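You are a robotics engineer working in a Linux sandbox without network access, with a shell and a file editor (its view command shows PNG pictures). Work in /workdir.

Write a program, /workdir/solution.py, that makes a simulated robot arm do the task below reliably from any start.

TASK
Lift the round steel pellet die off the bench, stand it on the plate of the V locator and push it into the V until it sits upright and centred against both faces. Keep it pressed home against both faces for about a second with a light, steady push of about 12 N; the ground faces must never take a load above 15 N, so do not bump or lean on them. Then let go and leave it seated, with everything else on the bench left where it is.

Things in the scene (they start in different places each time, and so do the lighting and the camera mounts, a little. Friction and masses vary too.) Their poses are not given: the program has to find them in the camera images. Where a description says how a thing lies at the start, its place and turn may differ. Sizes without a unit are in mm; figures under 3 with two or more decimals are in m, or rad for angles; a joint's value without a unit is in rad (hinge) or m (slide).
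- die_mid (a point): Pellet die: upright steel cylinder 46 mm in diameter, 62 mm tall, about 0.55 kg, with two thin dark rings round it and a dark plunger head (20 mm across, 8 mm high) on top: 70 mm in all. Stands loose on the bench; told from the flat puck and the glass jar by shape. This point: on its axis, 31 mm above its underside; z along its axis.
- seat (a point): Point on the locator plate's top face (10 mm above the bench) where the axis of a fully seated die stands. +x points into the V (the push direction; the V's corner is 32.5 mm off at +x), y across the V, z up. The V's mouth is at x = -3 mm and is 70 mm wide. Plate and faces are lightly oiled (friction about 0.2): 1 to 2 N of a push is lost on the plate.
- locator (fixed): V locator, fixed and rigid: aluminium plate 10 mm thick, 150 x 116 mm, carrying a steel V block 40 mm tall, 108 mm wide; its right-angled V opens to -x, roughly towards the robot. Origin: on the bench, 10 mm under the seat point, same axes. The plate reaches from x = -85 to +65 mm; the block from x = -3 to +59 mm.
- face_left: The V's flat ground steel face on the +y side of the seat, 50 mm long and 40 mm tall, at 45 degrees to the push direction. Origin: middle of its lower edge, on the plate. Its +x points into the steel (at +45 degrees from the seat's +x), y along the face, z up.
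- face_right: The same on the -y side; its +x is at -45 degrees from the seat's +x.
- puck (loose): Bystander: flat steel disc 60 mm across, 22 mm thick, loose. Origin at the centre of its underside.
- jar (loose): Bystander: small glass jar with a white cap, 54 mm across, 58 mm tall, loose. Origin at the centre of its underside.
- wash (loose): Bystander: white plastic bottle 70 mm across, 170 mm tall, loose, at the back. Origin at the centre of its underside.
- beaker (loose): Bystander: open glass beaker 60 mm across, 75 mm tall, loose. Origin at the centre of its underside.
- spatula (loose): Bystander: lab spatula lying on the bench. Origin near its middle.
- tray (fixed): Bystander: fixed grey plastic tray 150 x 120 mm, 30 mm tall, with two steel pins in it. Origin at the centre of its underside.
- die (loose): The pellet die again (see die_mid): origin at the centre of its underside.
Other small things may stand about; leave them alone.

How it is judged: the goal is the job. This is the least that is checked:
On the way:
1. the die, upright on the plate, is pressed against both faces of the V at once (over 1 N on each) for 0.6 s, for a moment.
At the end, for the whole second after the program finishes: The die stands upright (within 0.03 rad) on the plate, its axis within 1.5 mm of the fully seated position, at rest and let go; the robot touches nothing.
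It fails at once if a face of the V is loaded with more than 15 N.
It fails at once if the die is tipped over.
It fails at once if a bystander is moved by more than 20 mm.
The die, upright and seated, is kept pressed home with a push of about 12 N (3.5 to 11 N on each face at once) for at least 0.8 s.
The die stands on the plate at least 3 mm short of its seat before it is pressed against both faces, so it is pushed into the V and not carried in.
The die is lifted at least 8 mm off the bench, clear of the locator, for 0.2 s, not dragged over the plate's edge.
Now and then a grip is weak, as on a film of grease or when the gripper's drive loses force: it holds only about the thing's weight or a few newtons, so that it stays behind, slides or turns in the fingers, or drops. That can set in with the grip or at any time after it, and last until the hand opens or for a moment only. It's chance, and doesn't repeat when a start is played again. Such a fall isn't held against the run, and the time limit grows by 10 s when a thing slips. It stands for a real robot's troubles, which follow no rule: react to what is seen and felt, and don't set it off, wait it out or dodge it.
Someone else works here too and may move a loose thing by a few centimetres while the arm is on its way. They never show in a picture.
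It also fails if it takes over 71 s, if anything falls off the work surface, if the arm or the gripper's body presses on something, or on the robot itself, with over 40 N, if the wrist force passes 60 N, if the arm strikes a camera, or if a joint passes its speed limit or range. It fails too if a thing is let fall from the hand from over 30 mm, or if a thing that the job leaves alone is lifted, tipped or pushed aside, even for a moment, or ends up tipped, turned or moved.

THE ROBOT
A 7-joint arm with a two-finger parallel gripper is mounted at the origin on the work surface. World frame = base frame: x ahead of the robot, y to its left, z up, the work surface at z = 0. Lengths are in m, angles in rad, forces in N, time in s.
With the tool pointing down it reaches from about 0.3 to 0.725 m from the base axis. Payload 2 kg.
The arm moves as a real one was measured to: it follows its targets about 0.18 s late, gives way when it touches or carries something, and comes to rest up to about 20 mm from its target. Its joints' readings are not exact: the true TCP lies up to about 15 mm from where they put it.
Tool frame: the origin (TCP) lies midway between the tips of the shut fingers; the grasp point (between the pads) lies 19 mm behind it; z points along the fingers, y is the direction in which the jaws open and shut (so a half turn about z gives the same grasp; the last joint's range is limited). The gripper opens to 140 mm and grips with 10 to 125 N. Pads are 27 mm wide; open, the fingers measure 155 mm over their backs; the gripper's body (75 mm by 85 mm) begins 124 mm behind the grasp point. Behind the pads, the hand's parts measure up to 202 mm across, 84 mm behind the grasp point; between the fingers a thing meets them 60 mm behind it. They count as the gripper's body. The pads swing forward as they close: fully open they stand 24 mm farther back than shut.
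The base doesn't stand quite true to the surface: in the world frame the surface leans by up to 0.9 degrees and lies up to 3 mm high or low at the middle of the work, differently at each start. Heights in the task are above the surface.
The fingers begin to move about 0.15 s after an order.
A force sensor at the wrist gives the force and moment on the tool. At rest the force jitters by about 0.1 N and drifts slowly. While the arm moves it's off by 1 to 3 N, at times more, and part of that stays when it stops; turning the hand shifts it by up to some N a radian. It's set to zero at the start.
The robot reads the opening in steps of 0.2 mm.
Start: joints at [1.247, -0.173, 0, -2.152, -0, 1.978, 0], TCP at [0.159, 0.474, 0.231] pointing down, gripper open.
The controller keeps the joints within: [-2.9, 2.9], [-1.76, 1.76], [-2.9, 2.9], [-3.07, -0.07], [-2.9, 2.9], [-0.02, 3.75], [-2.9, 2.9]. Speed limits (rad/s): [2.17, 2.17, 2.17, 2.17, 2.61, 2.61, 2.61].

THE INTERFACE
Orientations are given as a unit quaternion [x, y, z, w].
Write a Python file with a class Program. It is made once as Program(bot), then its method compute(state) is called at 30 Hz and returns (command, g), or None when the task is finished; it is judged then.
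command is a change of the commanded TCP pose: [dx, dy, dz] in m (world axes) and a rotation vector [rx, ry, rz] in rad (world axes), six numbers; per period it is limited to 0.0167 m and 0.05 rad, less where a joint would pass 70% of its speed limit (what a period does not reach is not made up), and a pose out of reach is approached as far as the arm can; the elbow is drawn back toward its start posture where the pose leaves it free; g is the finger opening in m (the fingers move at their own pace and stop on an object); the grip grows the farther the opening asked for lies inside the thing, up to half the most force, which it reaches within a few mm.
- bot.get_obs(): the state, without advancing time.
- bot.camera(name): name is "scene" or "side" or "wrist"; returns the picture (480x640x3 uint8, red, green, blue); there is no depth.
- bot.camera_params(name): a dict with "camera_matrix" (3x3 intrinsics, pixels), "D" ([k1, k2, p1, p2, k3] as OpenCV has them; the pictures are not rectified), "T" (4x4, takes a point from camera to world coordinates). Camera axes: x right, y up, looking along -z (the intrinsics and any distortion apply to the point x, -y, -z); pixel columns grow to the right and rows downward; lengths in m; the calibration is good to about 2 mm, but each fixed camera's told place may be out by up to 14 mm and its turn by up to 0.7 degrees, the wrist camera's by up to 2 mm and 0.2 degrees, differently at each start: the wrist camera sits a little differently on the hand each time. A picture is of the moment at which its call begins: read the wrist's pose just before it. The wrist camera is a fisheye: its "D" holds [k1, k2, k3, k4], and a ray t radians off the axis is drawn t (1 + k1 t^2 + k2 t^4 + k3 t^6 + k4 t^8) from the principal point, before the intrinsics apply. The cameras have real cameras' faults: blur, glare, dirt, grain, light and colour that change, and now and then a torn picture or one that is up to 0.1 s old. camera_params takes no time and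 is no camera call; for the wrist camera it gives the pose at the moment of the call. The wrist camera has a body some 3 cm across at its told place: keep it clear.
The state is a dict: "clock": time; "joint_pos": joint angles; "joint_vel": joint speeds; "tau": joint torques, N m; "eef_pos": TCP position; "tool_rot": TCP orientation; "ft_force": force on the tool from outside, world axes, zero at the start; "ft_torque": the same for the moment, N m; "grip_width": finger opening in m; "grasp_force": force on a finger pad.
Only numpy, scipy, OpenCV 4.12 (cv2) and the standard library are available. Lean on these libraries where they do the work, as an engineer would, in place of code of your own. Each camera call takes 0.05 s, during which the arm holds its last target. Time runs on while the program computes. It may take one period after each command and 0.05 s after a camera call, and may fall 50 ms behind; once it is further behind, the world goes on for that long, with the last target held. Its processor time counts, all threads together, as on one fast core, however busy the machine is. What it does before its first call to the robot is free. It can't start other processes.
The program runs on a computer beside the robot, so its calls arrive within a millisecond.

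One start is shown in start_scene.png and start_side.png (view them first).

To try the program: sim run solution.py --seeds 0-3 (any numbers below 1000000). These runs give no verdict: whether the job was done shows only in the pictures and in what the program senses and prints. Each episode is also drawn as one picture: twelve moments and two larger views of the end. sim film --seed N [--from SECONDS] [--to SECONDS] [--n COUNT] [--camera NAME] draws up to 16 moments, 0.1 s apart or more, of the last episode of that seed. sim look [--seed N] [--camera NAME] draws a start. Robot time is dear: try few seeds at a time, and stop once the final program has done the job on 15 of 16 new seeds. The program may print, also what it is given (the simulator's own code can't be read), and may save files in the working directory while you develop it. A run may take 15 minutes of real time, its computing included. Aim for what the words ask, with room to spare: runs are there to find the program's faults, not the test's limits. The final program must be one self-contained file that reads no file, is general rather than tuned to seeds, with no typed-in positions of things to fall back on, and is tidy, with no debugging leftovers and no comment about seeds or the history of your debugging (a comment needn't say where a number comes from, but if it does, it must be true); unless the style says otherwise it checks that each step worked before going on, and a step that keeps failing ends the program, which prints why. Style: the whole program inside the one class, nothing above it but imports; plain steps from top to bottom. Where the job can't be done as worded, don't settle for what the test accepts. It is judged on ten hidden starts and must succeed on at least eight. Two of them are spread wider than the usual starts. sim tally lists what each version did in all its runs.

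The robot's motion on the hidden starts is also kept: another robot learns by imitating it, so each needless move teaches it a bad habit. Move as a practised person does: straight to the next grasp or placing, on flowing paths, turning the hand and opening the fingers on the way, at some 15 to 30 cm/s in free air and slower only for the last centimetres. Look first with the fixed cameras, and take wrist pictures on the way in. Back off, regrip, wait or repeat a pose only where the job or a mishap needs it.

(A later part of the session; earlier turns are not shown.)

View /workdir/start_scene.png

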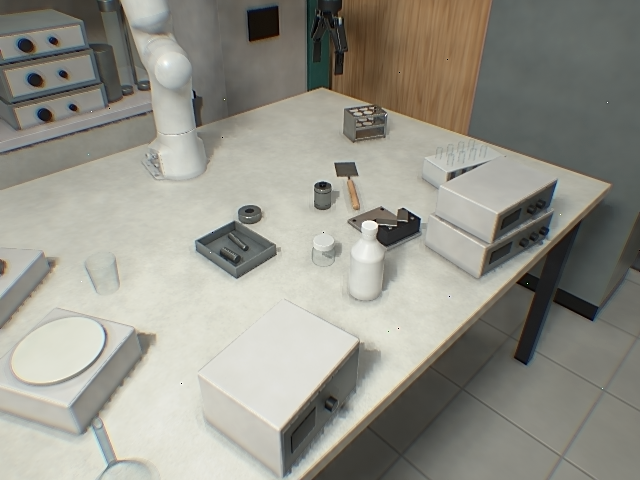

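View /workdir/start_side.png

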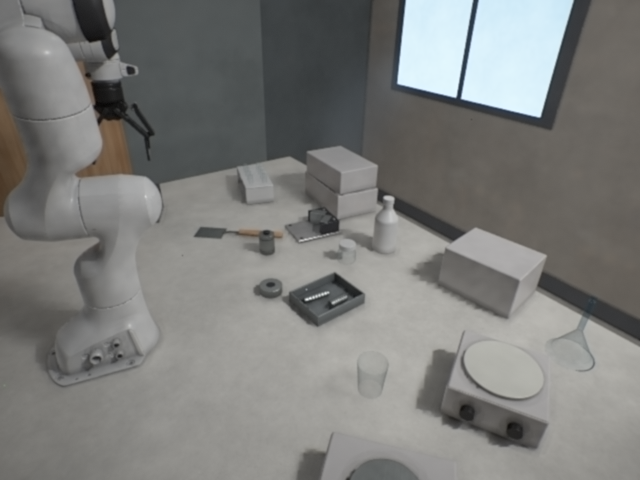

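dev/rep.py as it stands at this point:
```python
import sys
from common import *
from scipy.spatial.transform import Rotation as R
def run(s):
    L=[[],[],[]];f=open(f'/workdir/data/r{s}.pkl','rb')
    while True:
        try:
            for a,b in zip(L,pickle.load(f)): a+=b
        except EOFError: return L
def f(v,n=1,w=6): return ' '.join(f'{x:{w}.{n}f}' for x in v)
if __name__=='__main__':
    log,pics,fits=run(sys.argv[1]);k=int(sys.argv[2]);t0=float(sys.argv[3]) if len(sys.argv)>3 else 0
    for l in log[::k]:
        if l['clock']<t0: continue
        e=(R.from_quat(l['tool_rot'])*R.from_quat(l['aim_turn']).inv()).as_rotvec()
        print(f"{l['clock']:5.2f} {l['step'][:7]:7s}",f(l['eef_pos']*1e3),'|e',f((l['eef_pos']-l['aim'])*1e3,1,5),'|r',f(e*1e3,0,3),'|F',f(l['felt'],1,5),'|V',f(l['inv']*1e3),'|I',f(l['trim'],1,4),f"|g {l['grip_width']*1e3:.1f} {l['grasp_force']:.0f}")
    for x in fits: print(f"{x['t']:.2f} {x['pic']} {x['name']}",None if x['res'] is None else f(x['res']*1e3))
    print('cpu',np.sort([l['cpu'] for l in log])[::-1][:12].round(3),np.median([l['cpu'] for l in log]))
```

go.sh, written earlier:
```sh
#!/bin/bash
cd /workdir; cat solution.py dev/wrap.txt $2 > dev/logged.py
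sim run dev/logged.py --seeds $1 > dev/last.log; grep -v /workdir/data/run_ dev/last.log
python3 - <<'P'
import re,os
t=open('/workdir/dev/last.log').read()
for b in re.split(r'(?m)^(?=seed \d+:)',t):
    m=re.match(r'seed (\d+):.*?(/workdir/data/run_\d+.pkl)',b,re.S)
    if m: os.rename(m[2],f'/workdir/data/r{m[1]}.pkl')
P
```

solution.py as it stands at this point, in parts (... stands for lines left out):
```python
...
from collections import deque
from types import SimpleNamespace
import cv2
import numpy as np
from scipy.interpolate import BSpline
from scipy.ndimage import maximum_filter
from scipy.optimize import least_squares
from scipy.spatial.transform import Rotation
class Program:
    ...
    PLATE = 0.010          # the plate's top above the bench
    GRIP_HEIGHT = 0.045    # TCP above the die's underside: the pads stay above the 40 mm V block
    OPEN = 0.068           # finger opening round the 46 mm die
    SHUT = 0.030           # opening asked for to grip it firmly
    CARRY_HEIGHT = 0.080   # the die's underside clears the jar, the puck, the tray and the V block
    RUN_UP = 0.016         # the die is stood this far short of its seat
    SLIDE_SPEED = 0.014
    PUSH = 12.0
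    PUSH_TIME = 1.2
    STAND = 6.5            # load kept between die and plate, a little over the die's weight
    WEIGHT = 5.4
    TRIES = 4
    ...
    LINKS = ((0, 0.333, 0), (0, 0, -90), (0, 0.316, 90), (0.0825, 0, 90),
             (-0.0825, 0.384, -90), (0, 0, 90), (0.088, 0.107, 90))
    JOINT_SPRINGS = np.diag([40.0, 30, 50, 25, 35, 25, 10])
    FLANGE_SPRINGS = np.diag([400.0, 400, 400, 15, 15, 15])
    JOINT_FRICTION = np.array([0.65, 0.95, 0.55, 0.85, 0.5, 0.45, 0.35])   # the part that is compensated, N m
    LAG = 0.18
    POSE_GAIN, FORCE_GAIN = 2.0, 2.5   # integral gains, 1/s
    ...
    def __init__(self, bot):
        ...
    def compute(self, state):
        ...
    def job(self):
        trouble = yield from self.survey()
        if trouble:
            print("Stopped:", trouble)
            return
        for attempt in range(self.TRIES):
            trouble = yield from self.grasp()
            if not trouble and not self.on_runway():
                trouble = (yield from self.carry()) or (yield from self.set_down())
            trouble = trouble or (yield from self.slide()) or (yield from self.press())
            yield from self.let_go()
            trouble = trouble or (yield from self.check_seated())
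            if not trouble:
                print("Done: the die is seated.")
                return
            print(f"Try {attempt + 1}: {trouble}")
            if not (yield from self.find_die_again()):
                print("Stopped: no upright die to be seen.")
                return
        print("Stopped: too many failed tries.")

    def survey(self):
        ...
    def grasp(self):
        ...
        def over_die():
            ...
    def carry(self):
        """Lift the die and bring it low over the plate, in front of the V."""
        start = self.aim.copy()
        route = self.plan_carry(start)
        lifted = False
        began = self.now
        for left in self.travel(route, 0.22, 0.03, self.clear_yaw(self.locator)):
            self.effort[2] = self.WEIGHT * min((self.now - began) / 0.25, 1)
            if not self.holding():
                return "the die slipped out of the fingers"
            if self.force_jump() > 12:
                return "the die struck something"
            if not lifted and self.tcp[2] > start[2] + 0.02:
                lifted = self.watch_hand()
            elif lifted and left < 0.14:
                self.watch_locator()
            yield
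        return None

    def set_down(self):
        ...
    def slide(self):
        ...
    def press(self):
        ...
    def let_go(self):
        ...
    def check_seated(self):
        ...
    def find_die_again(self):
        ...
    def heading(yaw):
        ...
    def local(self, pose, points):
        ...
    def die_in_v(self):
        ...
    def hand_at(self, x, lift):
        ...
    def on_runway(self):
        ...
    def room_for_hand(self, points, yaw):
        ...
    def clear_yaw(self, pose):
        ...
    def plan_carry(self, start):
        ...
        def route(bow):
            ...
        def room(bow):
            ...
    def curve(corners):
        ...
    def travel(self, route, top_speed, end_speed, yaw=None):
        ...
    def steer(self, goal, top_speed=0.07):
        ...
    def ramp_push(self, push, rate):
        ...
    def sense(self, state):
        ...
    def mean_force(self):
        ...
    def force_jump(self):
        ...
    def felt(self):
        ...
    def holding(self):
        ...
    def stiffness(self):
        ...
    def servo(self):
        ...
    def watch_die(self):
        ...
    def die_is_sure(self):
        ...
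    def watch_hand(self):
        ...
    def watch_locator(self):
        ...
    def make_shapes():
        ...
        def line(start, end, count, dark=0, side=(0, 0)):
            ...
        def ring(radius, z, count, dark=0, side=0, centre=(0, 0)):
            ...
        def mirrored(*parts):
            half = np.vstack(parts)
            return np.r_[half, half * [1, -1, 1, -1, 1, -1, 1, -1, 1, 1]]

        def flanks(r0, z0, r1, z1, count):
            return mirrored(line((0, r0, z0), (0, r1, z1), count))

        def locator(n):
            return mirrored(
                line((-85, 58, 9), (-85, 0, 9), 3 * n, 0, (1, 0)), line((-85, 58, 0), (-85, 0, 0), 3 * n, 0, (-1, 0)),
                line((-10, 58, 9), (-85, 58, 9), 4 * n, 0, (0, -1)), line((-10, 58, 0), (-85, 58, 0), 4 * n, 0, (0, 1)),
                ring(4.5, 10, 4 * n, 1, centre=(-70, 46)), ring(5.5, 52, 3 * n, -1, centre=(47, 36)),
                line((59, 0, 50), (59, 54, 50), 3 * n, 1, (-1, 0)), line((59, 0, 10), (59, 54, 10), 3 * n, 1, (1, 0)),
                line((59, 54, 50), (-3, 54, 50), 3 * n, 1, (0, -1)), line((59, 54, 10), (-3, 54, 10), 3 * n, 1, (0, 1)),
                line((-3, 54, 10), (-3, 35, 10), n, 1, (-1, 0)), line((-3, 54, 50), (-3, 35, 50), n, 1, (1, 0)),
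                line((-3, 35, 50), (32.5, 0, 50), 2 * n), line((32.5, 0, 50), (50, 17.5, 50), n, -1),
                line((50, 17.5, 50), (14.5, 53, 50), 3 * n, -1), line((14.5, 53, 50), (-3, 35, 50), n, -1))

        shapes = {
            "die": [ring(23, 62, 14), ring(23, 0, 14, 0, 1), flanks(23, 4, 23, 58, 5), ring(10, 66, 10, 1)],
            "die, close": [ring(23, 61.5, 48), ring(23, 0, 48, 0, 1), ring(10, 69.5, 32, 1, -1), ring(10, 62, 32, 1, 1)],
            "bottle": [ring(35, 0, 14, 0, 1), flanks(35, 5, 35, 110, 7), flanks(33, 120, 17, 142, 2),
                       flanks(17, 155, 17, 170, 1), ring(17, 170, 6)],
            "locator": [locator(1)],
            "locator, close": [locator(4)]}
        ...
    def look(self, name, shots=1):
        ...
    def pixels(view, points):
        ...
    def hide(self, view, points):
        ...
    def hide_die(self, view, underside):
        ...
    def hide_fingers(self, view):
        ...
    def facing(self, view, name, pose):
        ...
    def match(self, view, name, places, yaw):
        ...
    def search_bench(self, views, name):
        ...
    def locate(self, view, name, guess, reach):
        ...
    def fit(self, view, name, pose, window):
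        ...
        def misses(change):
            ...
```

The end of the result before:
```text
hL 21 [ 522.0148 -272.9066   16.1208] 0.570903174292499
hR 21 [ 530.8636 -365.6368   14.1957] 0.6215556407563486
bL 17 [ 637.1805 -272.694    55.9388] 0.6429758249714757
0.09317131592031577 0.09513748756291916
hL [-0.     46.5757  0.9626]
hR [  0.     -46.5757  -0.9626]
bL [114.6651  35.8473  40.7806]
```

```bash
cd /workdir; python3 - <<'E'
s=open('solution.py').read()
def rep(a,b):
    global s
    assert s.count(a)==1,(s.count(a),a); s=s.replace(a,b)
def between(a,b,new):
    global s
    i=s.index(a);j=s.index(b,i);s=s[:i]+new+s[j:]
between('        def locator(n):','                line((59, 0, 50)','''        def locator(plate, screws, n):
            return mirrored(
                line((-85, 58, 9), (-85, 0, 9), plate, 0, (1, 0)), line((-85, 58, 0), (-85, 0, 0), plate, 0, (-1, 0)),
                line((-10, 58, 9), (-85, 58, 9), plate, 0, (0, -1)), line((-10, 58, 0), (-85, 58, 0), plate, 0, (0, 1)),
                ring(4.5, 12, screws, 1, centre=(-68.5, 46.5)), ring(5.5, 53, 3 * n, -1, centre=(47, 36)),
''')
rep('locator(1)','locator(4, 4, 1)');rep('locator(4)]','locator(6, 32, 4)]')
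rep('''            trouble = trouble or (yield from self.slide()) or (yield from self.press())
''','''                if trouble and self.holding():
                    print("Stopped with the die in the hand:", trouble)
                    return
            trouble = trouble or (yield from self.slide()) or (yield from self.press())
''')
rep('''            if self.force_jump() > 12:
''','''            if lifted and self.force_jump() > 12:
''')
open('solution.py','w').write(s)
E
cd dev; cat > touch.txt <<'E'

Base2 = Program
class Program(Base2):
    def job(self):
        yield from Base2.job(self)
        yield from self.touch()
    def touch(self):
        self.die=np.r_[self.locator[:3]+[0,0,.01],0]; self.die_fixes=[]
        t=self.now
        while self.now<t+.8:
            self.watch_die(); yield
        if not self.die_fixes: return
        self.opening=0.0
        t=self.now
        while self.now<t+.8:
            self.steer(self.die[:3]+[0,0,.085]); yield
        f0=self.mean_force()
        while self.forces[-1][2]-f0[2]<1.2 and self.now<t+5:
            self.steer(self.die[:3]+[0,0,.06],.01); yield
        print('touch: tcp above die underside (true 70)', (self.tcp-self.die[:3])*1e3, np.array(self.die_fixes)[:,2]*1e3)
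E
./go.sh 0-2 dev/touch.txt; python3 rep.py 0 3 2.5
```

```text
seed 0: ran (17.92 s, 0.16 s of it while the program computed)
  peaks (forces smoothed over 0.04 s; joint_speed as a share of its limit): {'wrist_N': 12.23, 'joint_speed': 0.3}
  printed:
    hand [-1.26612622 -0.         43.75496382] None
    seat [-0.50776346  1.97848655  4.50603165]
    Done: the die is seated.
    touch: tcp above die underside (true 70) [-0.189356    0.36532229 76.43317793] [11.15405958 11.73029598 11.67697962]
seed 1: ran (18.49 s, 0.23 s of it while the program computed)
  peaks (forces smoothed over 0.04 s; joint_speed as a share of its limit): {'wrist_N': 13.36, 'joint_speed': 0.25}
  printed:
    hand [-0.19942476  0.         43.98002807] [ 0.89203521  1.41119592 45.39446351]
    seat [2.03121307 1.59211188 4.536574  ]
    Done: the die is seated.
    touch: tcp above die underside (true 70) [4.14476620e-02 7.93643882e-01 7.31911909e+01] [14.2815725  14.38850038 14.39100381]
seed 2: ran (26.73 s, 0.1 s of it while the program computed)
  peaks (forces smoothed over 0.04 s; joint_speed as a share of its limit): {'wrist_N': 13.12, 'joint_speed': 0.28}; upsets: ['die was moved 19 mm at 2.4 s']
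  printed:
    hand [-1.67787496 -0.         43.60662419] [-0.77594769 -0.95566215 43.53765027]
    Try 1: the die was stopped short of the V
    seat [ 3.57520165  0.98264981 -3.06730703]
    seat [ 3.85362137  0.94260468 -3.64296222]
    seat [ 3.75398951  0.93549409 -3.5172861 ]
    seat [ 4.03749092  0.95695106 -4.08343075]
    Try 2: the die is not seen in its seat
    seat [ 3.55644594  0.64354896 -3.26237101]
    seat [ 3.65872551  0.5760588  -3.47264335]
    seat [ 3.55355946  0.71593903 -3.44692085]
    seat [ 2.50231068  0.43277916 -0.49214152]
    Done: the die is seated.
    touch: tcp above die underside (true 70) [ 2.96591383 -0.51719401 82.46260104] [2.61014681 2.60516131 2.55183696]
seed 0 drawn, picture: /workdir/pics/film_29_0.png
seed 1 drawn, picture: /workdir/pics/film_29_1.png
seed 2 drawn, picture: /workdir/pics/film_29_2.png
3 run
 2.56 job      424.9   94.2  172.2 |e -25.2  28.4  15.9 |r  13 -10  15 |F   0.0   0.0   0.0 |V    0.0    0.0    0.0 |I  2.3 -4.1  0.3  0.8  0.4 -0.9 |g 68.0 0
 2.71 job      444.2   68.6  161.5 |e -18.9  21.0  17.5 |r   8 -11 -35 |F   0.0   0.0   0.0 |V    0.0    0.0    0.0 |I  3.5 -3.9  0.1  0.8  0.9 -0.8 |g 68.0 0
 2.81 job      453.7   54.7  154.0 |e -16.4  16.8  18.7 |r   2 -10 -45 |F   0.0   0.0   0.0 |V    0.0    0.0    0.0 |I  4.3 -3.7 -0.1  0.8  1.2 -0.7 |g 68.0 0
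 2.96 job      467.3   36.0  140.6 |e -31.4  18.5  21.6 |r  -3  -9 -43 |F   0.0   0.0   0.0 |V    0.0    0.0    0.0 |I  5.1 -3.6 -0.3  0.8  1.5 -0.5 |g 68.0 0
 3.06 job      474.6   27.4  132.3 |e -33.5  17.2  23.5 |r  -3  -7 -40 |F   0.0   0.0   0.0 |V    0.0    0.0    0.0 |I  5.6 -3.5 -0.5  0.9  1.7 -0.4 |g 68.0 0
 3.21 job      497.7   12.2  119.1 |e -15.8   6.3  23.5 |r   4 -12 -33 |F   0.0   0.0   0.0 |V    0.0    0.0    0.0 |I  8.7 -3.7 -1.5  1.2  2.6 -0.2 |g 68.0 0
 3.31 job      509.2    2.3  107.8 |e  -4.9  -3.3  18.3 |r  -1  -9 -30 |F   0.0   0.0   0.0 |V    0.0    0.0    0.0 |I 10.1 -3.5 -2.2  1.3  3.1 -0.1 |g 68.0 0
 3.46 job      516.2   -4.6   87.4 |e   2.3 -10.4   0.2 |r  -7  -4 -22 |F   0.0   0.0   0.0 |V    0.0    0.0    0.0 |I 10.3 -2.5 -2.0  1.3  3.3  0.1 |g 68.0 0
 3.56 job      516.1   -5.0   78.4 |e   2.4 -11.0  -8.8 |r -12   2 -18 |F   0.0   0.0   0.0 |V    0.0    0.0    0.0 |I  9.9 -1.8 -1.1  1.2  3.2  0.2 |g 68.0 0
 3.71 job      516.3   -0.0   76.9 |e   3.0  -6.8 -10.3 |r -13   3  -8 |F   0.0   0.0   0.0 |V    0.0    0.0    0.0 |I  8.8 -1.2  0.9  1.2  3.1  0.2 |g 68.0 0
 3.81 job      517.2    2.9   78.2 |e   4.2  -4.2  -2.0 |r -11   1  -3 |F   0.0   0.0   0.0 |V    0.0    0.0    0.0 |I  8.1 -1.1  2.1  1.3  3.0  0.3 |g 68.0 0
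 3.96 job      517.7    7.6   79.2 |e   5.1  -0.1   9.5 |r  -6  -1   2 |F   0.0   0.0   0.0 |V    0.0    0.0    0.0 |I  7.0 -1.3  3.2  1.4  2.8  0.3 |g 68.0 0
 4.06 job      517.7    9.5   78.7 |e   5.2   1.6  16.0 |r  -3  -1   4 |F   0.0   0.0   0.0 |V    0.0    0.0    0.0 |I  6.3 -1.6  3.1  1.5  2.6  0.3 |g 68.0 0
 4.21 job      517.6   10.5   72.8 |e   5.3   2.3  19.0 |r   1  -2   3 |F   0.0   0.0   0.0 |V    0.0    0.0    0.0 |I  5.2 -1.9  1.9  1.6  2.1  0.3 |g 68.0 0
 4.31 job      516.8    9.9   66.3 |e   4.6   1.6  15.6 |r   2  -2   3 |F   0.0   0.0   0.0 |V    0.0    0.0    0.0 |I  4.6 -2.1  0.8  1.6  1.7  0.2 |g 68.0 0
 4.46 job      514.9    8.6   54.3 |e   2.9   0.2   6.5 |r   0   0   2 |F   0.0   0.0   0.0 |V    0.0    0.0    0.0 |I  3.8 -2.2 -0.0  1.6  1.4  0.2 |g 68.0 0
 4.56 job      513.8    7.8   48.7 |e   1.8  -0.6   1.8 |r  -1   3   1 |F   0.0   0.0   0.0 |V    0.0    0.0    0.0 |I  3.3 -2.1 -0.1  1.6  1.2  0.2 |g 68.0 0
 4.66 job      513.2    7.6   45.2 |e   1.2  -0.8  -1.1 |r  -2   3   1 |F   0.1  -0.4   5.4 |V    0.0    0.0    0.0 |I  2.8 -2.1  0.1  1.6  1.0  0.2 |g 68.0 0
 4.76 job      512.8    7.7   43.6 |e   0.8  -0.7  -2.2 |r  -2   3   1 |F  -0.0  -0.2   5.5 |V    0.0    0.0    0.0 |I  2.4 -2.1  0.5  1.6  0.9  0.2 |g 68.0 0
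 4.86 job      512.8    7.9   43.4 |e   0.8  -0.5  -2.2 |r  -1   3   1 |F  -0.1  -0.2   5.4 |V    0.0    0.0    0.0 |I  2.0 -2.0  0.9  1.5  0.8  0.2 |g 49.8 0
 4.96 job      513.6    7.7   44.0 |e   1.6  -0.7  -4.9 |r   0   0  -0 |F   0.7   0.4   1.9 |V -184.2  271.9    0.3 |I  1.7 -1.9  1.2  1.5  0.7  0.2 |g 42.7 64
 5.06 job      513.6    7.7   44.0 |e   1.6  -0.4 -13.2 |r   1  -0  -0 |F   0.2  -0.5   3.4 |V -184.2  271.9    0.3 |I  1.4 -1.8  1.4  1.4  0.6  0.2 |g 42.7 65
 5.16 job      513.0    8.0   44.4 |e   0.8   1.1 -26.1 |r   2   2  -0 |F  -0.4  -0.7  -1.2 |V -185.0  271.9    0.7 |I  1.1 -1.7  1.9  1.3  0.6  0.2 |g 42.7 64
 5.26 job      511.9    8.6   48.5 |e  -0.6   5.6 -39.9 |r   4   5   1 |F   0.1  -0.5  -1.9 |V -186.4  272.0    4.8 |I  0.8 -1.7  2.8  1.2  0.6  0.2 |g 42.7 64
 5.36 job      512.4    8.2   60.2 |e  -1.0  14.8 -47.7 |r   6   7   3 |F  -0.7   0.4  -2.3 |V -185.8  271.9   16.4 |I  0.4 -1.7  3.7  1.0  0.5  0.1 |g 42.7 64
 5.51 job      515.1    1.9   89.8 |e  -1.0  36.5 -33.5 |r   8   5  -0 |F  -0.3  -0.2   0.3 |V -180.6  267.5   46.0 |I -0.2 -1.8  4.9  0.9  0.5  0.1 |g 42.7 64
 5.61 job      517.2   -6.7  109.7 |e  -0.9  49.8 -14.0 |r  10  -2  -2 |F  -1.3   2.1   0.9 |V -174.7  261.0   66.0 |I -0.4 -2.1  5.5  0.9  0.4  0.1 |g 42.7 64
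 5.71 job      519.3  -23.9  124.9 |e  -1.0  54.5   1.2 |r  13  -7  -2 |F  -0.5   1.5   2.8 |V -165.2  246.5   81.2 |I -0.5 -2.6  5.7  0.9  0.5  0.1 |g 42.7 64
 5.81 job      521.7  -49.0  131.5 |e  -0.7  51.2   7.7 |r  12 -12  -4 |F   1.0   0.3   1.4 |V -151.9  225.0   87.7 |I -0.5 -3.1  5.4  1.0  0.5  0.2 |g 42.7 64
 5.91 job      521.6  -76.2  132.7 |e  -2.9  46.0   9.0 |r  11 -14  -6 |F   0.9  -0.8   1.1 |V -140.1  200.5   89.0 |I -0.3 -3.3  5.0  1.0  0.6  0.2 |g 42.7 64
 6.01 job      520.8 -102.1  131.5 |e  -5.8  42.0   7.8 |r   7 -13  -7 |F   0.3  -0.5   0.8 |V -129.6  176.7   87.8 |I  0.1 -3.5  4.7  1.0  0.7  0.2 |g 42.7 64
 6.11 job      520.8 -126.0  129.7 |e  -7.9  40.0   5.9 |r   2 -10  -6 |F  -0.4  -0.0   0.2 |V -119.2  154.9   85.9 |I  0.7 -3.6  4.4  1.0  0.9  0.2 |g 42.7 64
 6.21 job      521.8 -148.7  128.2 |e  -8.9  39.2   4.4 |r  -3  -7  -4 |F  -0.7  -1.1   0.6 |V -108.4  134.6   84.4 |I  1.4 -3.7  4.2  1.1  1.1  0.2 |g 42.7 64
 6.31 job      523.7 -170.3  127.2 |e  -9.1  39.0   3.4 |r  -7  -5  -2 |F  -1.0  -1.0  -0.2 |V  -97.3  115.8   83.4 |I  2.1 -3.9  4.0  1.3  1.3  0.2 |g 42.7 64
 6.46 job      527.2 -201.8  126.5 |e -19.0  39.2  -3.0 |r  -8  -4  -1 |F  -0.1  -1.2  -0.8 |V  -97.0   91.6   73.9 |I  3.0 -4.3  3.8  1.5  1.6  0.3 |g 42.7 64
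 6.56 job      529.5 -219.7  126.6 |e -22.2  39.9  -4.6 |r  -8  -2  -1 |F  -2.0  -1.6  -1.3 |V  -88.2   75.9   74.0 |I  3.8 -4.8  3.8  1.7  1.8  0.3 |g 42.7 64
 6.71 job      540.2 -249.0  131.9 |e -17.5  35.2   2.1 |r  -5  -2  -0 |F   1.1  -0.5   1.0 |V  -67.4   52.9   79.3 |I  5.9 -6.0  3.9  2.3  2.5  0.3 |g 42.7 64
 6.81 job      547.3 -267.5  134.1 |e -13.2  29.5  10.3 |r  -7  -3  -1 |F   0.0  -0.2   0.1 |V  -53.7   38.4   81.6 |I  7.3 -6.8  3.8  2.6  3.0  0.3 |g 42.7 64
 6.96 job      557.3 -294.9  132.0 |e  -6.7  15.2  23.3 |r -11  -9  -1 |F   0.5  -1.2   1.4 |V  -34.5   17.9   81.5 |I  8.8 -7.6  3.5  3.1  3.5  0.3 |g 42.7 64
 7.06 job      560.4 -308.4  125.5 |e  -5.1   6.2  26.7 |r -13  -7  -1 |F   0.4  -1.1   1.4 |V  -26.7    6.5   75.0 |I  9.5 -7.9  3.1  3.3  3.7  0.3 |g 42.7 64
 7.21 job      562.5 -319.6  108.0 |e  -4.4  -1.6  22.2 |r  -8   3   1 |F  -0.2  -0.7   0.1 |V  -21.1   -2.7   57.7 |I  9.9 -7.6  2.1  3.3  3.7  0.3 |g 42.7 64
 7.31 job      564.4 -322.2   95.8 |e  -3.1  -3.3  16.4 |r  -6   8   4 |F   0.2  -0.9  -0.3 |V  -18.6   -4.3   45.4 |I  9.6 -7.1  1.6  3.2  3.4  0.3 |g 42.7 64
 7.46 job      568.0 -321.0   78.6 |e  -0.1  -1.6   6.2 |r  -1   8   8 |F  -0.4   0.4  -0.9 |V  -15.8   -1.7   28.2 |I  8.6 -6.3  1.6  2.9  3.0  0.3 |g 42.7 64
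 7.56 job      569.4 -319.9   71.2 |e   1.3  -0.5   1.3 |r   1   8  10 |F  -0.2   0.6  -0.3 |V  -15.0   -0.1   20.9 |I  7.7 -5.8  1.9  2.7  2.7  0.2 |g 42.7 64
 7.66 job      570.9 -319.4   67.1 |e   2.8   0.0  -0.3 |r   2   6  11 |F  -0.2  -0.0  -0.4 |V  -13.7    1.1   16.7 |I  6.7 -5.3  2.3  2.5  2.3  0.2 |g 42.7 64
 7.76 job      572.0 -319.3   65.5 |e   3.9   0.1   0.6 |r   4   3  11 |F  -0.0  -0.1   0.3 |V  -12.7    1.7   15.1 |I  5.6 -4.8  2.7  2.3  1.9  0.1 |g 42.7 64
 7.86 job      572.6 -319.6   64.8 |e   4.5  -0.1   2.4 |r   6  -1  10 |F   0.3  -0.2   0.9 |V  -11.9    1.8   14.4 |I  4.5 -4.2  2.9  2.0  1.6  0.1 |g 42.7 64
 7.96 job      572.8 -319.9   63.8 |e   4.7  -0.4   3.9 |r   7  -4   8 |F   0.1  -0.3   1.0 |V  -11.4    1.7   13.4 |I  3.5 -3.6  3.0  1.7  1.3  0.0 |g 42.7 64
 8.06 job      572.6 -319.7   62.0 |e   4.5  -0.3   4.6 |r   9  -6   7 |F   0.2  -0.3   0.7 |V  -11.6    1.9   11.6 |I  2.7 -3.0  3.0  1.3  1.1 -0.0 |g 42.7 64
 8.16 job      572.2 -319.0   59.8 |e   4.0   0.4   4.9 |r  10  -8   6 |F  -0.1  -0.6   1.0 |V  -12.3    2.4    9.4 |I  2.0 -2.4  3.0  1.0  1.0 -0.1 |g 42.7 64
 8.26 job      571.6 -318.0   57.3 |e   3.4   1.4   4.7 |r  12  -9   6 |F   0.1  -0.5   1.1 |V  -13.2    3.2    7.0 |I  1.6 -1.9  3.1  0.6  1.0 -0.2 |g 42.7 64
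 8.36 job      571.6 -317.6   55.8 |e   2.6   2.1   2.2 |r  13 -11   6 |F  -0.9  -1.6   6.1 |V  -13.2    3.7    5.4 |I  1.4 -1.6  2.8  0.3  1.0 -0.2 |g 42.7 68
 8.46 job      571.5 -317.6   55.6 |e   1.3   2.7   0.8 |r  15 -12   6 |F  -1.5  -1.1   7.6 |V  -13.3    3.8    5.2 |I  1.2 -1.2  2.8  0.0  1.1 -0.3 |g 42.7 69
 8.56 job      571.6 -317.7   55.5 |e   0.0   3.2   0.4 |r  15 -12   7 |F  -1.7  -0.9   9.3 |V  -13.2    3.7    5.1 |I  1.2 -0.9  3.3 -0.3  1.3 -0.3 |g 42.7 69
 8.66 job      571.7 -317.8   55.7 |e  -1.2   3.6   0.3 |r  13 -11  10 |F  -2.0  -1.1   8.6 |V  -13.1    3.6    5.3 |I  1.4 -0.7  3.7 -0.6  1.5 -0.4 |g 42.7 69
 8.76 job      571.7 -317.8   55.9 |e  -2.4   4.1   0.3 |r  11  -9   9 |F  -1.6  -0.5   7.6 |V  -13.1    3.4    5.5 |I  1.9 -0.7  3.8 -0.7  1.8 -0.5 |g 42.7 68
 8.86 job      571.7 -317.8   56.0 |e  -3.8   4.7   0.2 |r   8  -6   6 |F  -2.1  -0.6   6.8 |V  -13.2    3.3    5.7 |I  2.5 -1.0  3.8 -0.7  2.2 -0.5 |g 42.7 68
 8.96 job      571.7 -317.8   56.2 |e  -5.1   5.2   0.2 |r   7  -2   3 |F  -2.5  -0.7   7.4 |V  -13.4    3.2    5.8 |I  3.3 -1.4  3.8 -0.7  2.5 -0.6 |g 42.7 68
 9.06 job      571.7 -317.8   56.3 |e  -6.3   5.7   0.2 |r   7   3   0 |F  -3.2  -0.8   7.5 |V  -13.5    3.1    5.9 |I  4.1 -1.9  3.8 -0.6  2.8 -0.6 |g 42.7 68
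 9.16 job      572.4 -318.2   56.6 |e  -7.0   5.8   0.2 |r   7   6  -3 |F  -3.1  -0.4   7.6 |V  -12.9    2.9    6.2 |I  4.9 -2.5  3.8 -0.4  3.0 -0.6 |g 42.7 68
 9.26 job      574.0 -319.2   56.9 |e  -6.6   5.4   0.3 |r   5   6  -5 |F  -3.0  -0.5   6.9 |V  -11.0    2.6    6.5 |I  5.5 -3.0  3.9 -0.3  3.1 -0.5 |g 42.7 67
 9.36 job      575.8 -320.2   57.1 |e  -6.2   4.9   0.3 |r   4   7  -8 |F  -2.7   0.3   6.6 |V   -9.0    2.3    6.8 |I  6.0 -3.5  3.9 -0.2  3.2 -0.5 |g 42.7 67
 9.46 job      578.5 -322.0   57.3 |e  -4.7   3.6   0.3 |r   1   5 -11 |F  -2.1  -0.2   6.3 |V   -5.6    1.5    7.0 |I  6.4 -3.9  3.9 -0.0  3.3 -0.4 |g 42.7 67
 9.56 job      581.3 -323.9   57.3 |e  -3.2   2.2   0.1 |r  -2   3 -12 |F  -1.9  -0.0   6.5 |V   -2.2    0.7    6.9 |I  6.5 -4.2  3.9  0.1  3.3 -0.4 |g 42.7 69
 9.66 job      583.7 -325.4   57.3 |e  -2.1   1.2   0.1 |r  -4   1 -10 |F  -1.7  -0.2   7.1 |V    0.7    0.2    7.0 |I  6.5 -4.4  3.9  0.2  3.3 -0.3 |g 42.7 67
 9.76 job      584.6 -326.0   57.4 |e  -1.6   0.8   0.1 |r  -2   3  -9 |F  -3.4  -0.2   7.7 |V    1.7   -0.0    7.0 |I  6.2 -4.4  3.9  0.3  3.2 -0.3 |g 42.7 67
 9.86 job      584.6 -326.1   57.4 |e  -0.8   0.3   0.1 |r  -0   5  -9 |F  -3.6  -0.0   7.2 |V    1.5   -0.0    7.1 |I  5.5 -4.1  3.9  0.3  3.2 -0.3 |g 42.7 68
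 9.96 job      584.5 -326.1   57.4 |e  -0.4   0.1   0.0 |r   1   6  -8 |F  -3.2   0.0   7.3 |V    1.5   -0.0    7.1 |I  5.3 -4.0  3.9  0.3  3.2 -0.3 |g 42.7 68
10.06 job      584.5 -326.1   57.5 |e  -0.2   0.1   0.0 |r   1   6  -7 |F  -3.9   0.3   7.9 |V    1.5   -0.1    7.1 |I  5.5 -4.1  4.0  0.3  3.2 -0.3 |g 42.7 68
10.16 job      584.6 -326.2   57.5 |e  -0.0  -0.0   0.0 |r   1   6  -6 |F  -4.5   0.3   7.8 |V    1.6   -0.1    7.1 |I  5.7 -4.2  4.2  0.3  3.2 -0.3 |g 42.7 68
10.26 job      584.7 -326.2   57.5 |e   0.1  -0.0   0.1 |r   1   6  -6 |F  -4.8   0.1   6.9 |V    1.7   -0.0    7.2 |I  6.2 -4.4  4.2  0.3  3.2 -0.3 |g 42.7 67
10.36 job      585.2 -326.1   57.6 |e   0.3   0.1   0.1 |r   1   5  -6 |F  -4.7  -0.1   6.1 |V    2.1    0.3    7.2 |I  6.9 -4.7  4.2  0.3  3.2 -0.3 |g 42.7 67
10.46 job      585.4 -326.1   57.7 |e   0.3   0.0   0.1 |r   1   5  -5 |F  -6.4   0.1   6.4 |V    2.3    0.3    7.3 |I  7.4 -4.9  4.2  0.3  3.2 -0.3 |g 42.7 67
10.56 job      585.6 -326.2   57.7 |e   0.2  -0.0   0.1 |r   0   5  -5 |F  -8.1   0.1   6.7 |V    2.5    0.3    7.3 |I  7.9 -5.1  4.2  0.3  3.2 -0.3 |g 42.7 67
10.66 job      585.7 -326.2   57.7 |e   0.2  -0.0   0.0 |r  -0   5  -5 |F  -9.2   0.1   6.8 |V    2.7    0.3    7.4 |I  8.3 -5.3  4.2  0.3  3.2 -0.3 |g 42.7 67
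10.76 job      585.8 -326.3   57.8 |e   0.2  -0.0   0.0 |r  -1   5  -5 |F -10.4   0.0   7.0 |V    2.8    0.3    7.4 |I  8.6 -5.4  4.2  0.3  3.2 -0.3 |g 42.7 67
10.86 job      585.9 -326.3   57.8 |e   0.1  -0.0   0.0 |r  -1   5  -5 |F -10.8   0.1   7.1 |V    2.8    0.2    7.4 |I  8.9 -5.5  4.2  0.3  3.2 -0.3 |g 42.7 67
10.96 job      585.9 -326.3   57.8 |e   0.1  -0.0   0.0 |r  -1   5  -5 |F -11.3   0.2   7.1 |V    2.9    0.2    7.4 |I  9.0 -5.6  4.2  0.3  3.2 -0.3 |g 42.7 67
11.06 job      585.9 -326.3   57.8 |e   0.1  -0.0   0.0 |r  -1   5  -5 |F -11.6   0.2   7.4 |V    2.9    0.2    7.4 |I  9.1 -5.6  4.2  0.3  3.2 -0.3 |g 42.7 67
11.16 job      586.0 -326.3   57.8 |e   0.0  -0.0   0.0 |r  -1   5  -5 |F -12.0   0.2   7.6 |V    2.9    0.2    7.4 |I  9.1 -5.6  4.2  0.3  3.2 -0.3 |g 42.7 67
11.26 job      586.0 -326.3   57.8 |e   0.0  -0.0   0.0 |r  -1   5  -5 |F -12.1   0.2   7.8 |V    2.9    0.2    7.4 |I  9.1 -5.6  4.2  0.3  3.2 -0.3 |g 42.7 67
11.36 job      586.0 -326.3   57.8 |e   0.0  -0.0   0.0 |r  -1   5  -5 |F -12.3   0.3   7.7 |V    2.9    0.2    7.4 |I  9.1 -5.6  4.3  0.3  3.2 -0.3 |g 42.7 67
11.46 job      586.0 -326.3   57.8 |e   0.0  -0.0  -0.0 |r  -1   5  -5 |F -12.1   0.3   7.7 |V    2.9    0.2    7.4 |I  9.1 -5.6  4.3  0.3  3.2 -0.3 |g 42.7 67
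11.56 job      586.0 -326.3   57.8 |e   0.0  -0.0   0.0 |r  -1   5  -5 |F -12.2   0.2   7.7 |V    3.0    0.2    7.4 |I  9.1 -5.6  4.4  0.3  3.2 -0.3 |g 42.7 67
11.66 job      586.0 -326.4   57.8 |e   0.0  -0.0   0.0 |r  -1   5  -5 |F -12.3   0.2   7.7 |V    3.0    0.2    7.4 |I  9.0 -5.6  4.5  0.3  3.2 -0.3 |g 42.7 67
11.76 job      586.0 -326.4   57.8 |e   0.0  -0.0   0.0 |r  -1   5  -5 |F -12.3   0.3   7.6 |V    3.0    0.2    7.4 |I  9.0 -5.6  4.5  0.3  3.2 -0.3 |g 42.7 67
11.86 job      586.0 -326.4   57.8 |e  -0.0  -0.0   0.0 |r  -1   5  -5 |F -12.1   0.4   7.6 |V    3.0    0.2    7.4 |I  9.0 -5.6  4.5  0.3  3.2 -0.3 |g 42.7 67
11.96 job      586.0 -326.4   57.8 |e   0.0  -0.0   0.0 |r  -1   5  -5 |F -12.2   0.3   7.5 |V    3.0    0.2    7.4 |I  9.0 -5.6  4.5  0.3  3.2 -0.3 |g 42.7 67
12.06 job      586.0 -326.4   57.8 |e   0.0  -0.0  -0.0 |r  -1   5  -5 |F -12.1   0.3   7.4 |V    3.0    0.2    7.4 |I  9.0 -5.6  4.5  0.3  3.2 -0.3 |g 42.7 67
12.16 job      585.9 -326.3   57.8 |e  -0.0   0.0  -0.0 |r  -1   6  -5 |F -11.5   0.3   7.4 |V    2.9    0.2    7.4 |I  9.0 -5.6  4.5  0.3  3.2 -0.3 |g 42.7 67
12.26 job      585.8 -326.3   57.7 |e  -0.1   0.0  -0.0 |r  -0   6  -5 |F -10.2   0.4   7.2 |V    2.7    0.2    7.3 |I  9.0 -5.6  4.5  0.3  3.2 -0.3 |g 42.7 67
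12.36 job      585.7 -326.3   57.7 |e  -0.1   0.0  -0.0 |r  -0   6  -5 |F  -8.8   0.4   7.0 |V    2.6    0.2    7.3 |I  8.9 -5.5  4.5  0.3  3.2 -0.3 |g 42.7 67
12.46 job      585.6 -326.2   57.6 |e  -0.1   0.0  -0.0 |r   0   6  -4 |F  -7.5   0.4   6.8 |V    2.5    0.2    7.3 |I  8.7 -5.4  4.5  0.3  3.2 -0.3 |g 42.7 67
12.56 job      585.4 -326.2   57.6 |e  -0.1   0.1  -0.1 |r   0   7  -4 |F  -5.8   0.3   6.7 |V    2.3    0.2    7.2 |I  8.4 -5.3  4.5  0.3  3.2 -0.3 |g 42.7 67
12.66 job      585.3 -326.1   57.5 |e   0.0   0.0   0.0 |r   1   7  -4 |F  -3.9   0.4   6.6 |V    2.1    0.2    7.2 |I  1.3 -1.7  3.0  0.5  0.9 -0.2 |g 42.7 68
12.76 job      585.2 -326.0   57.5 |e  -0.1   0.2  -0.1 |r   1   7  -4 |F  -2.6  -0.2   6.6 |V    1.9    0.3    7.1 |I  0.8 -1.5  2.9  0.4  0.6 -0.1 |g 42.7 68
12.86 job      584.9 -325.8   57.0 |e  -0.4   0.3  -0.5 |r   4   7  -5 |F  -0.7  -0.7   4.6 |V    1.6    0.5    6.6 |I  0.2 -1.2  2.8  0.3  0.3 -0.1 |g 52.8 0
12.96 job      585.0 -325.5   56.9 |e  -0.3   0.6  -3.9 |r   6   6  -5 |F   0.2  -0.8   6.8 |V    1.6    0.9    6.6 |I -0.4 -0.9  2.8  0.1  0.1 -0.1 |g 68.0 0
13.06 job      585.3 -325.4   57.5 |e   0.1   0.8 -11.7 |r   7   5  -5 |F   0.1  -0.7   6.1 |V    1.9    1.2    7.1 |I -0.8 -0.6  2.7 -0.0 -0.1 -0.1 |g 68.0 0
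13.16 job      586.6 -325.8   60.7 |e   1.4   0.3 -20.3 |r   5   0  -5 |F   0.1  -0.5   6.3 |V    3.5    1.3   10.4 |I -1.2 -0.4  2.7 -0.2 -0.3 -0.1 |g 68.0 0
13.26 job      588.3 -326.5   67.7 |e   3.0  -0.4 -24.0 |r   1  -7  -5 |F   0.2  -0.6   5.8 |V    5.6    1.2   17.3 |I -1.4 -0.3  3.0 -0.2 -0.3 -0.0 |g 68.0 0
13.36 job      587.7 -326.7   78.0 |e   2.4  -0.6 -22.8 |r  -2  -8  -3 |F   0.7  -0.6   6.1 |V    5.2    0.7   27.6 |I -1.4 -0.3  3.6 -0.2 -0.2 -0.0 |g 68.0 0
13.46 job      586.3 -326.8   90.4 |e   1.0  -0.7 -18.0 |r  -4  -8  -1 |F  -0.1   0.1   7.4 |V    4.0   -0.0   40.0 |I -1.1 -0.5  4.1 -0.1  0.1 -0.0 |g 68.0 0
13.56 job      585.2 -326.6  102.6 |e  -0.1  -0.5 -11.8 |r  -6  -7   1 |F  -0.4  -0.3   6.7 |V    2.9   -0.3   52.2 |I -0.5 -0.8  4.3  0.1  0.4 -0.0 |g 68.0 0
13.66 job      584.4 -326.4  112.7 |e  -0.9  -0.3  -6.1 |r  -6  -7   2 |F  -0.2  -0.8   6.8 |V    2.1   -0.5   62.3 |I  0.3 -1.2  4.3  0.3  0.7 -0.0 |g 68.0 0
13.76 job      583.9 -326.3  119.8 |e  -1.4  -0.1  -1.8 |r  -6  -6   2 |F  -0.2  -0.5   7.0 |V    1.5   -0.5   69.4 |I  1.1 -1.6  4.0  0.5  1.0 -0.0 |g 68.0 0
13.86 job      583.7 -326.2  124.0 |e  -1.6  -0.1   1.4 |r  -6  -5   2 |F  -0.4  -0.7   7.1 |V    1.2   -0.6   73.6 |I  1.9 -2.1  3.7  0.7  1.3 -0.1 |g 68.0 0
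14.01 touch    583.5 -326.1  126.0 |e  -1.7   0.0   3.5 |r  -5  -3   1 |F  -0.3  -0.5   7.1 |V    1.0   -0.5   75.6 |I  3.0 -2.7  3.3  1.0  1.7 -0.1 |g 68.0 0
14.11 touch    583.2 -325.9  126.1 |e  -2.0   0.2   3.5 |r  -4  -2   1 |F  -0.1  -0.3   6.8 |V    0.6   -0.4   75.7 |I  3.7 -3.1  3.1  1.1  1.9 -0.1 |g 68.0 0
14.26 touch    582.8 -325.6  125.9 |e  -2.5   0.5   3.4 |r  -3  -1   0 |F  -0.1  -0.4   6.5 |V   -0.0   -0.4   75.5 |I  4.7 -3.6  2.7  1.4  2.2 -0.1 |g 68.0 0
14.36 touch    582.6 -325.6  125.9 |e  -2.6   0.5   3.3 |r  -3  -0   0 |F  -0.1  -0.4   6.5 |V   -0.2   -0.3   75.5 |I  5.4 -4.0  2.4  1.5  2.4 -0.1 |g 68.0 0
14.51 touch    582.5 -325.5  125.8 |e  -2.7   0.7   3.3 |r  -3   0   0 |F  -0.0  -0.5   6.7 |V   -0.3   -0.3   75.5 |I  6.4 -4.6  2.0  1.8  2.7 -0.1 |g 68.0 0
14.61 touch    582.5 -325.4  125.7 |e  -2.7   0.8   3.2 |r  -3   0   0 |F   0.1  -0.6   6.8 |V   -0.4   -0.2   75.3 |I  7.1 -5.0  1.7  1.9  2.9 -0.1 |g 68.0 0
14.76 touch    582.6 -325.1  124.9 |e  -1.0  -0.1  10.5 |r  -2   1   0 |F   0.0  -0.6   6.5 |V   -0.5    0.1   74.5 |I  8.0 -5.5  1.4  2.1  3.2 -0.1 |g 68.0 0
14.86 touch    582.5 -324.9  123.4 |e  -0.3  -0.5  15.2 |r  -2   2   0 |F  -0.3  -0.7   7.3 |V   -0.7    0.2   73.0 |I  8.4 -5.8  1.2  2.2  3.3 -0.1 |g 68.0 0
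14.96 touch    583.5 -325.2  117.6 |e   1.2  -1.1  13.4 |r  -2   3  -1 |F  -0.0  -0.8   7.3 |V    0.4    0.3   67.2 |I  8.3 -5.8  0.7  2.2  3.2 -0.0 |g 49.8 0
15.06 touch    584.6 -325.5  108.5 |e   2.6  -1.6   6.9 |r  -1   4  -1 |F  -0.1  -0.7   6.7 |V    1.4    0.5   58.1 |I  7.6 -5.5  0.3  2.1  2.8 -0.0 |g 24.7 0
15.16 touch    585.0 -325.4   99.8 |e   3.2  -1.7  -0.0 |r  -0   6  -1 |F  -0.5  -0.4   6.1 |V    1.6    0.7   49.5 |I  6.6 -5.0  0.4  2.0  2.4 -0.0 |g 1.2 0
15.26 touch    584.9 -325.2   94.3 |e   3.3  -1.5  -4.4 |r  -0   7  -0 |F   0.2  -0.4   5.9 |V    1.4    0.9   44.0 |I  5.4 -4.5  0.9  1.8  2.0 -0.0 |g 0.0 0
15.36 touch    584.6 -325.0   92.3 |e   3.1  -1.4  -5.7 |r  -0   6  -0 |F   0.1  -0.6   6.1 |V    1.1    1.0   42.0 |I  4.3 -4.0  1.5  1.7  1.6 -0.0 |g 0.0 0
15.46 touch    584.8 -325.2   92.1 |e   3.4  -1.7  -5.4 |r  -0   5  -1 |F   0.2  -0.4   6.7 |V    1.4    0.9   41.8 |I  3.1 -3.5  2.1  1.5  1.2  0.0 |g 0.0 0
15.56 touch    585.1 -325.5   92.2 |e   3.7  -2.0  -4.5 |r  -1   4  -1 |F   0.0  -0.9   6.6 |V    1.9    0.7   41.9 |I  2.0 -2.9  2.7  1.4  0.8  0.0 |g 0.0 0
15.66 touch    585.3 -325.8   92.3 |e   3.9  -2.3  -3.5 |r  -1   3  -1 |F   0.5  -0.4   6.4 |V    2.2    0.5   41.9 |I  0.8 -2.3  3.1  1.2  0.4  0.0 |g 0.0 0
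15.76 touch    585.2 -325.9   92.2 |e   3.9  -2.5  -2.6 |r  -1   2  -1 |F   0.5  -0.3   6.6 |V    2.2    0.4   41.8 |I -0.4 -1.8  3.5  1.0  0.1  0.0 |g 0.0 0
15.86 touch    584.8 -325.8   92.0 |e   3.5  -2.3  -1.7 |r  -1   2  -2 |F   0.2  -0.4   6.4 |V    1.8    0.4   41.7 |I -1.4 -1.2  3.9  0.9 -0.3  0.0 |g 0.0 0
15.96 touch    584.2 -325.4   91.9 |e   2.9  -1.9  -0.8 |r  -1   1  -2 |F   0.1  -0.2   6.3 |V    1.1    0.5   41.6 |I -2.3 -0.7  4.1  0.7 -0.6  0.1 |g 0.0 0
16.06 touch    583.5 -324.9   91.8 |e   2.2  -1.4   0.0 |r  -1   1  -2 |F   0.3  -0.5   6.6 |V    0.2    0.7   41.4 |I -3.0 -0.4  4.3  0.6 -0.8  0.1 |g 0.0 0
16.16 touch    582.8 -324.4   91.6 |e   1.5  -0.9   0.8 |r  -0   1  -2 |F   0.1  -0.3   6.5 |V   -0.5    0.9   41.2 |I -3.5 -0.1  4.4  0.5 -1.0  0.1 |g 0.0 0
16.26 touch    582.3 -323.9   91.1 |e   0.9  -0.5   1.3 |r  -0   0  -2 |F   0.2  -0.4   6.7 |V   -1.2    1.1   40.7 |I -3.8  0.0  4.4  0.5 -1.1  0.1 |g 0.0 0
16.36 touch    581.8 -323.6   90.4 |e   0.5  -0.2   1.6 |r  -0   0  -2 |F   0.1  -0.6   6.8 |V   -1.7    1.3   40.0 |I -3.9  0.1  4.4  0.5 -1.2  0.1 |g 0.0 0
16.46 touch    581.5 -323.4   89.5 |e   0.2   0.1   1.7 |r   0  -0  -2 |F   0.0  -0.7   6.8 |V   -2.1    1.4   39.1 |I -4.0  0.1  4.4  0.5 -1.2  0.1 |g 0.0 0
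16.56 touch    581.2 -323.2   88.6 |e  -0.1   0.3   1.8 |r   0  -0  -2 |F   0.1  -0.4   6.6 |V   -2.5    1.5   38.2 |I -4.0  0.1  4.4  0.5 -1.2  0.1 |g 0.0 0
2.09 6 die None
2.34 7 die None
2.59 8 die None
2.84 9 die  515.8    4.5   -4.4    0.0
3.09 10 die  513.5    6.2   -1.5    0.0
3.34 11 die  512.5    7.8   -2.3    0.0
3.59 12 die  512.1    8.6   -0.2    0.0
3.84 13 die  512.2    8.4   -1.4    0.0
4.09 14 die  511.7    8.4    0.1    0.0
4.34 15 die  511.9    8.8    0.0    0.0
5.39 16 die None
6.34 17 locator  581.6 -323.0    8.8 -386.3
6.59 18 locator None
6.84 19 locator  582.0 -325.8    4.6 -387.0
7.09 20 locator  581.8 -324.9    6.6 -378.4
7.34 21 locator  581.4 -324.5    7.5 -387.6
13.89 22 die  581.4 -323.4   11.5 -387.0
13.89 22 locator  581.1 -325.4    7.0 -385.7
14.14 23 die  581.4 -323.6   11.2    0.0
14.39 24 die  581.3 -323.5   11.7    0.0
14.64 25 die  581.3 -323.5   11.7    0.0
cpu [1.142 0.278 0.18  0.165 0.152 0.117 0.114 0.109 0.102 0.091 0.089 0.084] 0.001668424500000043
```

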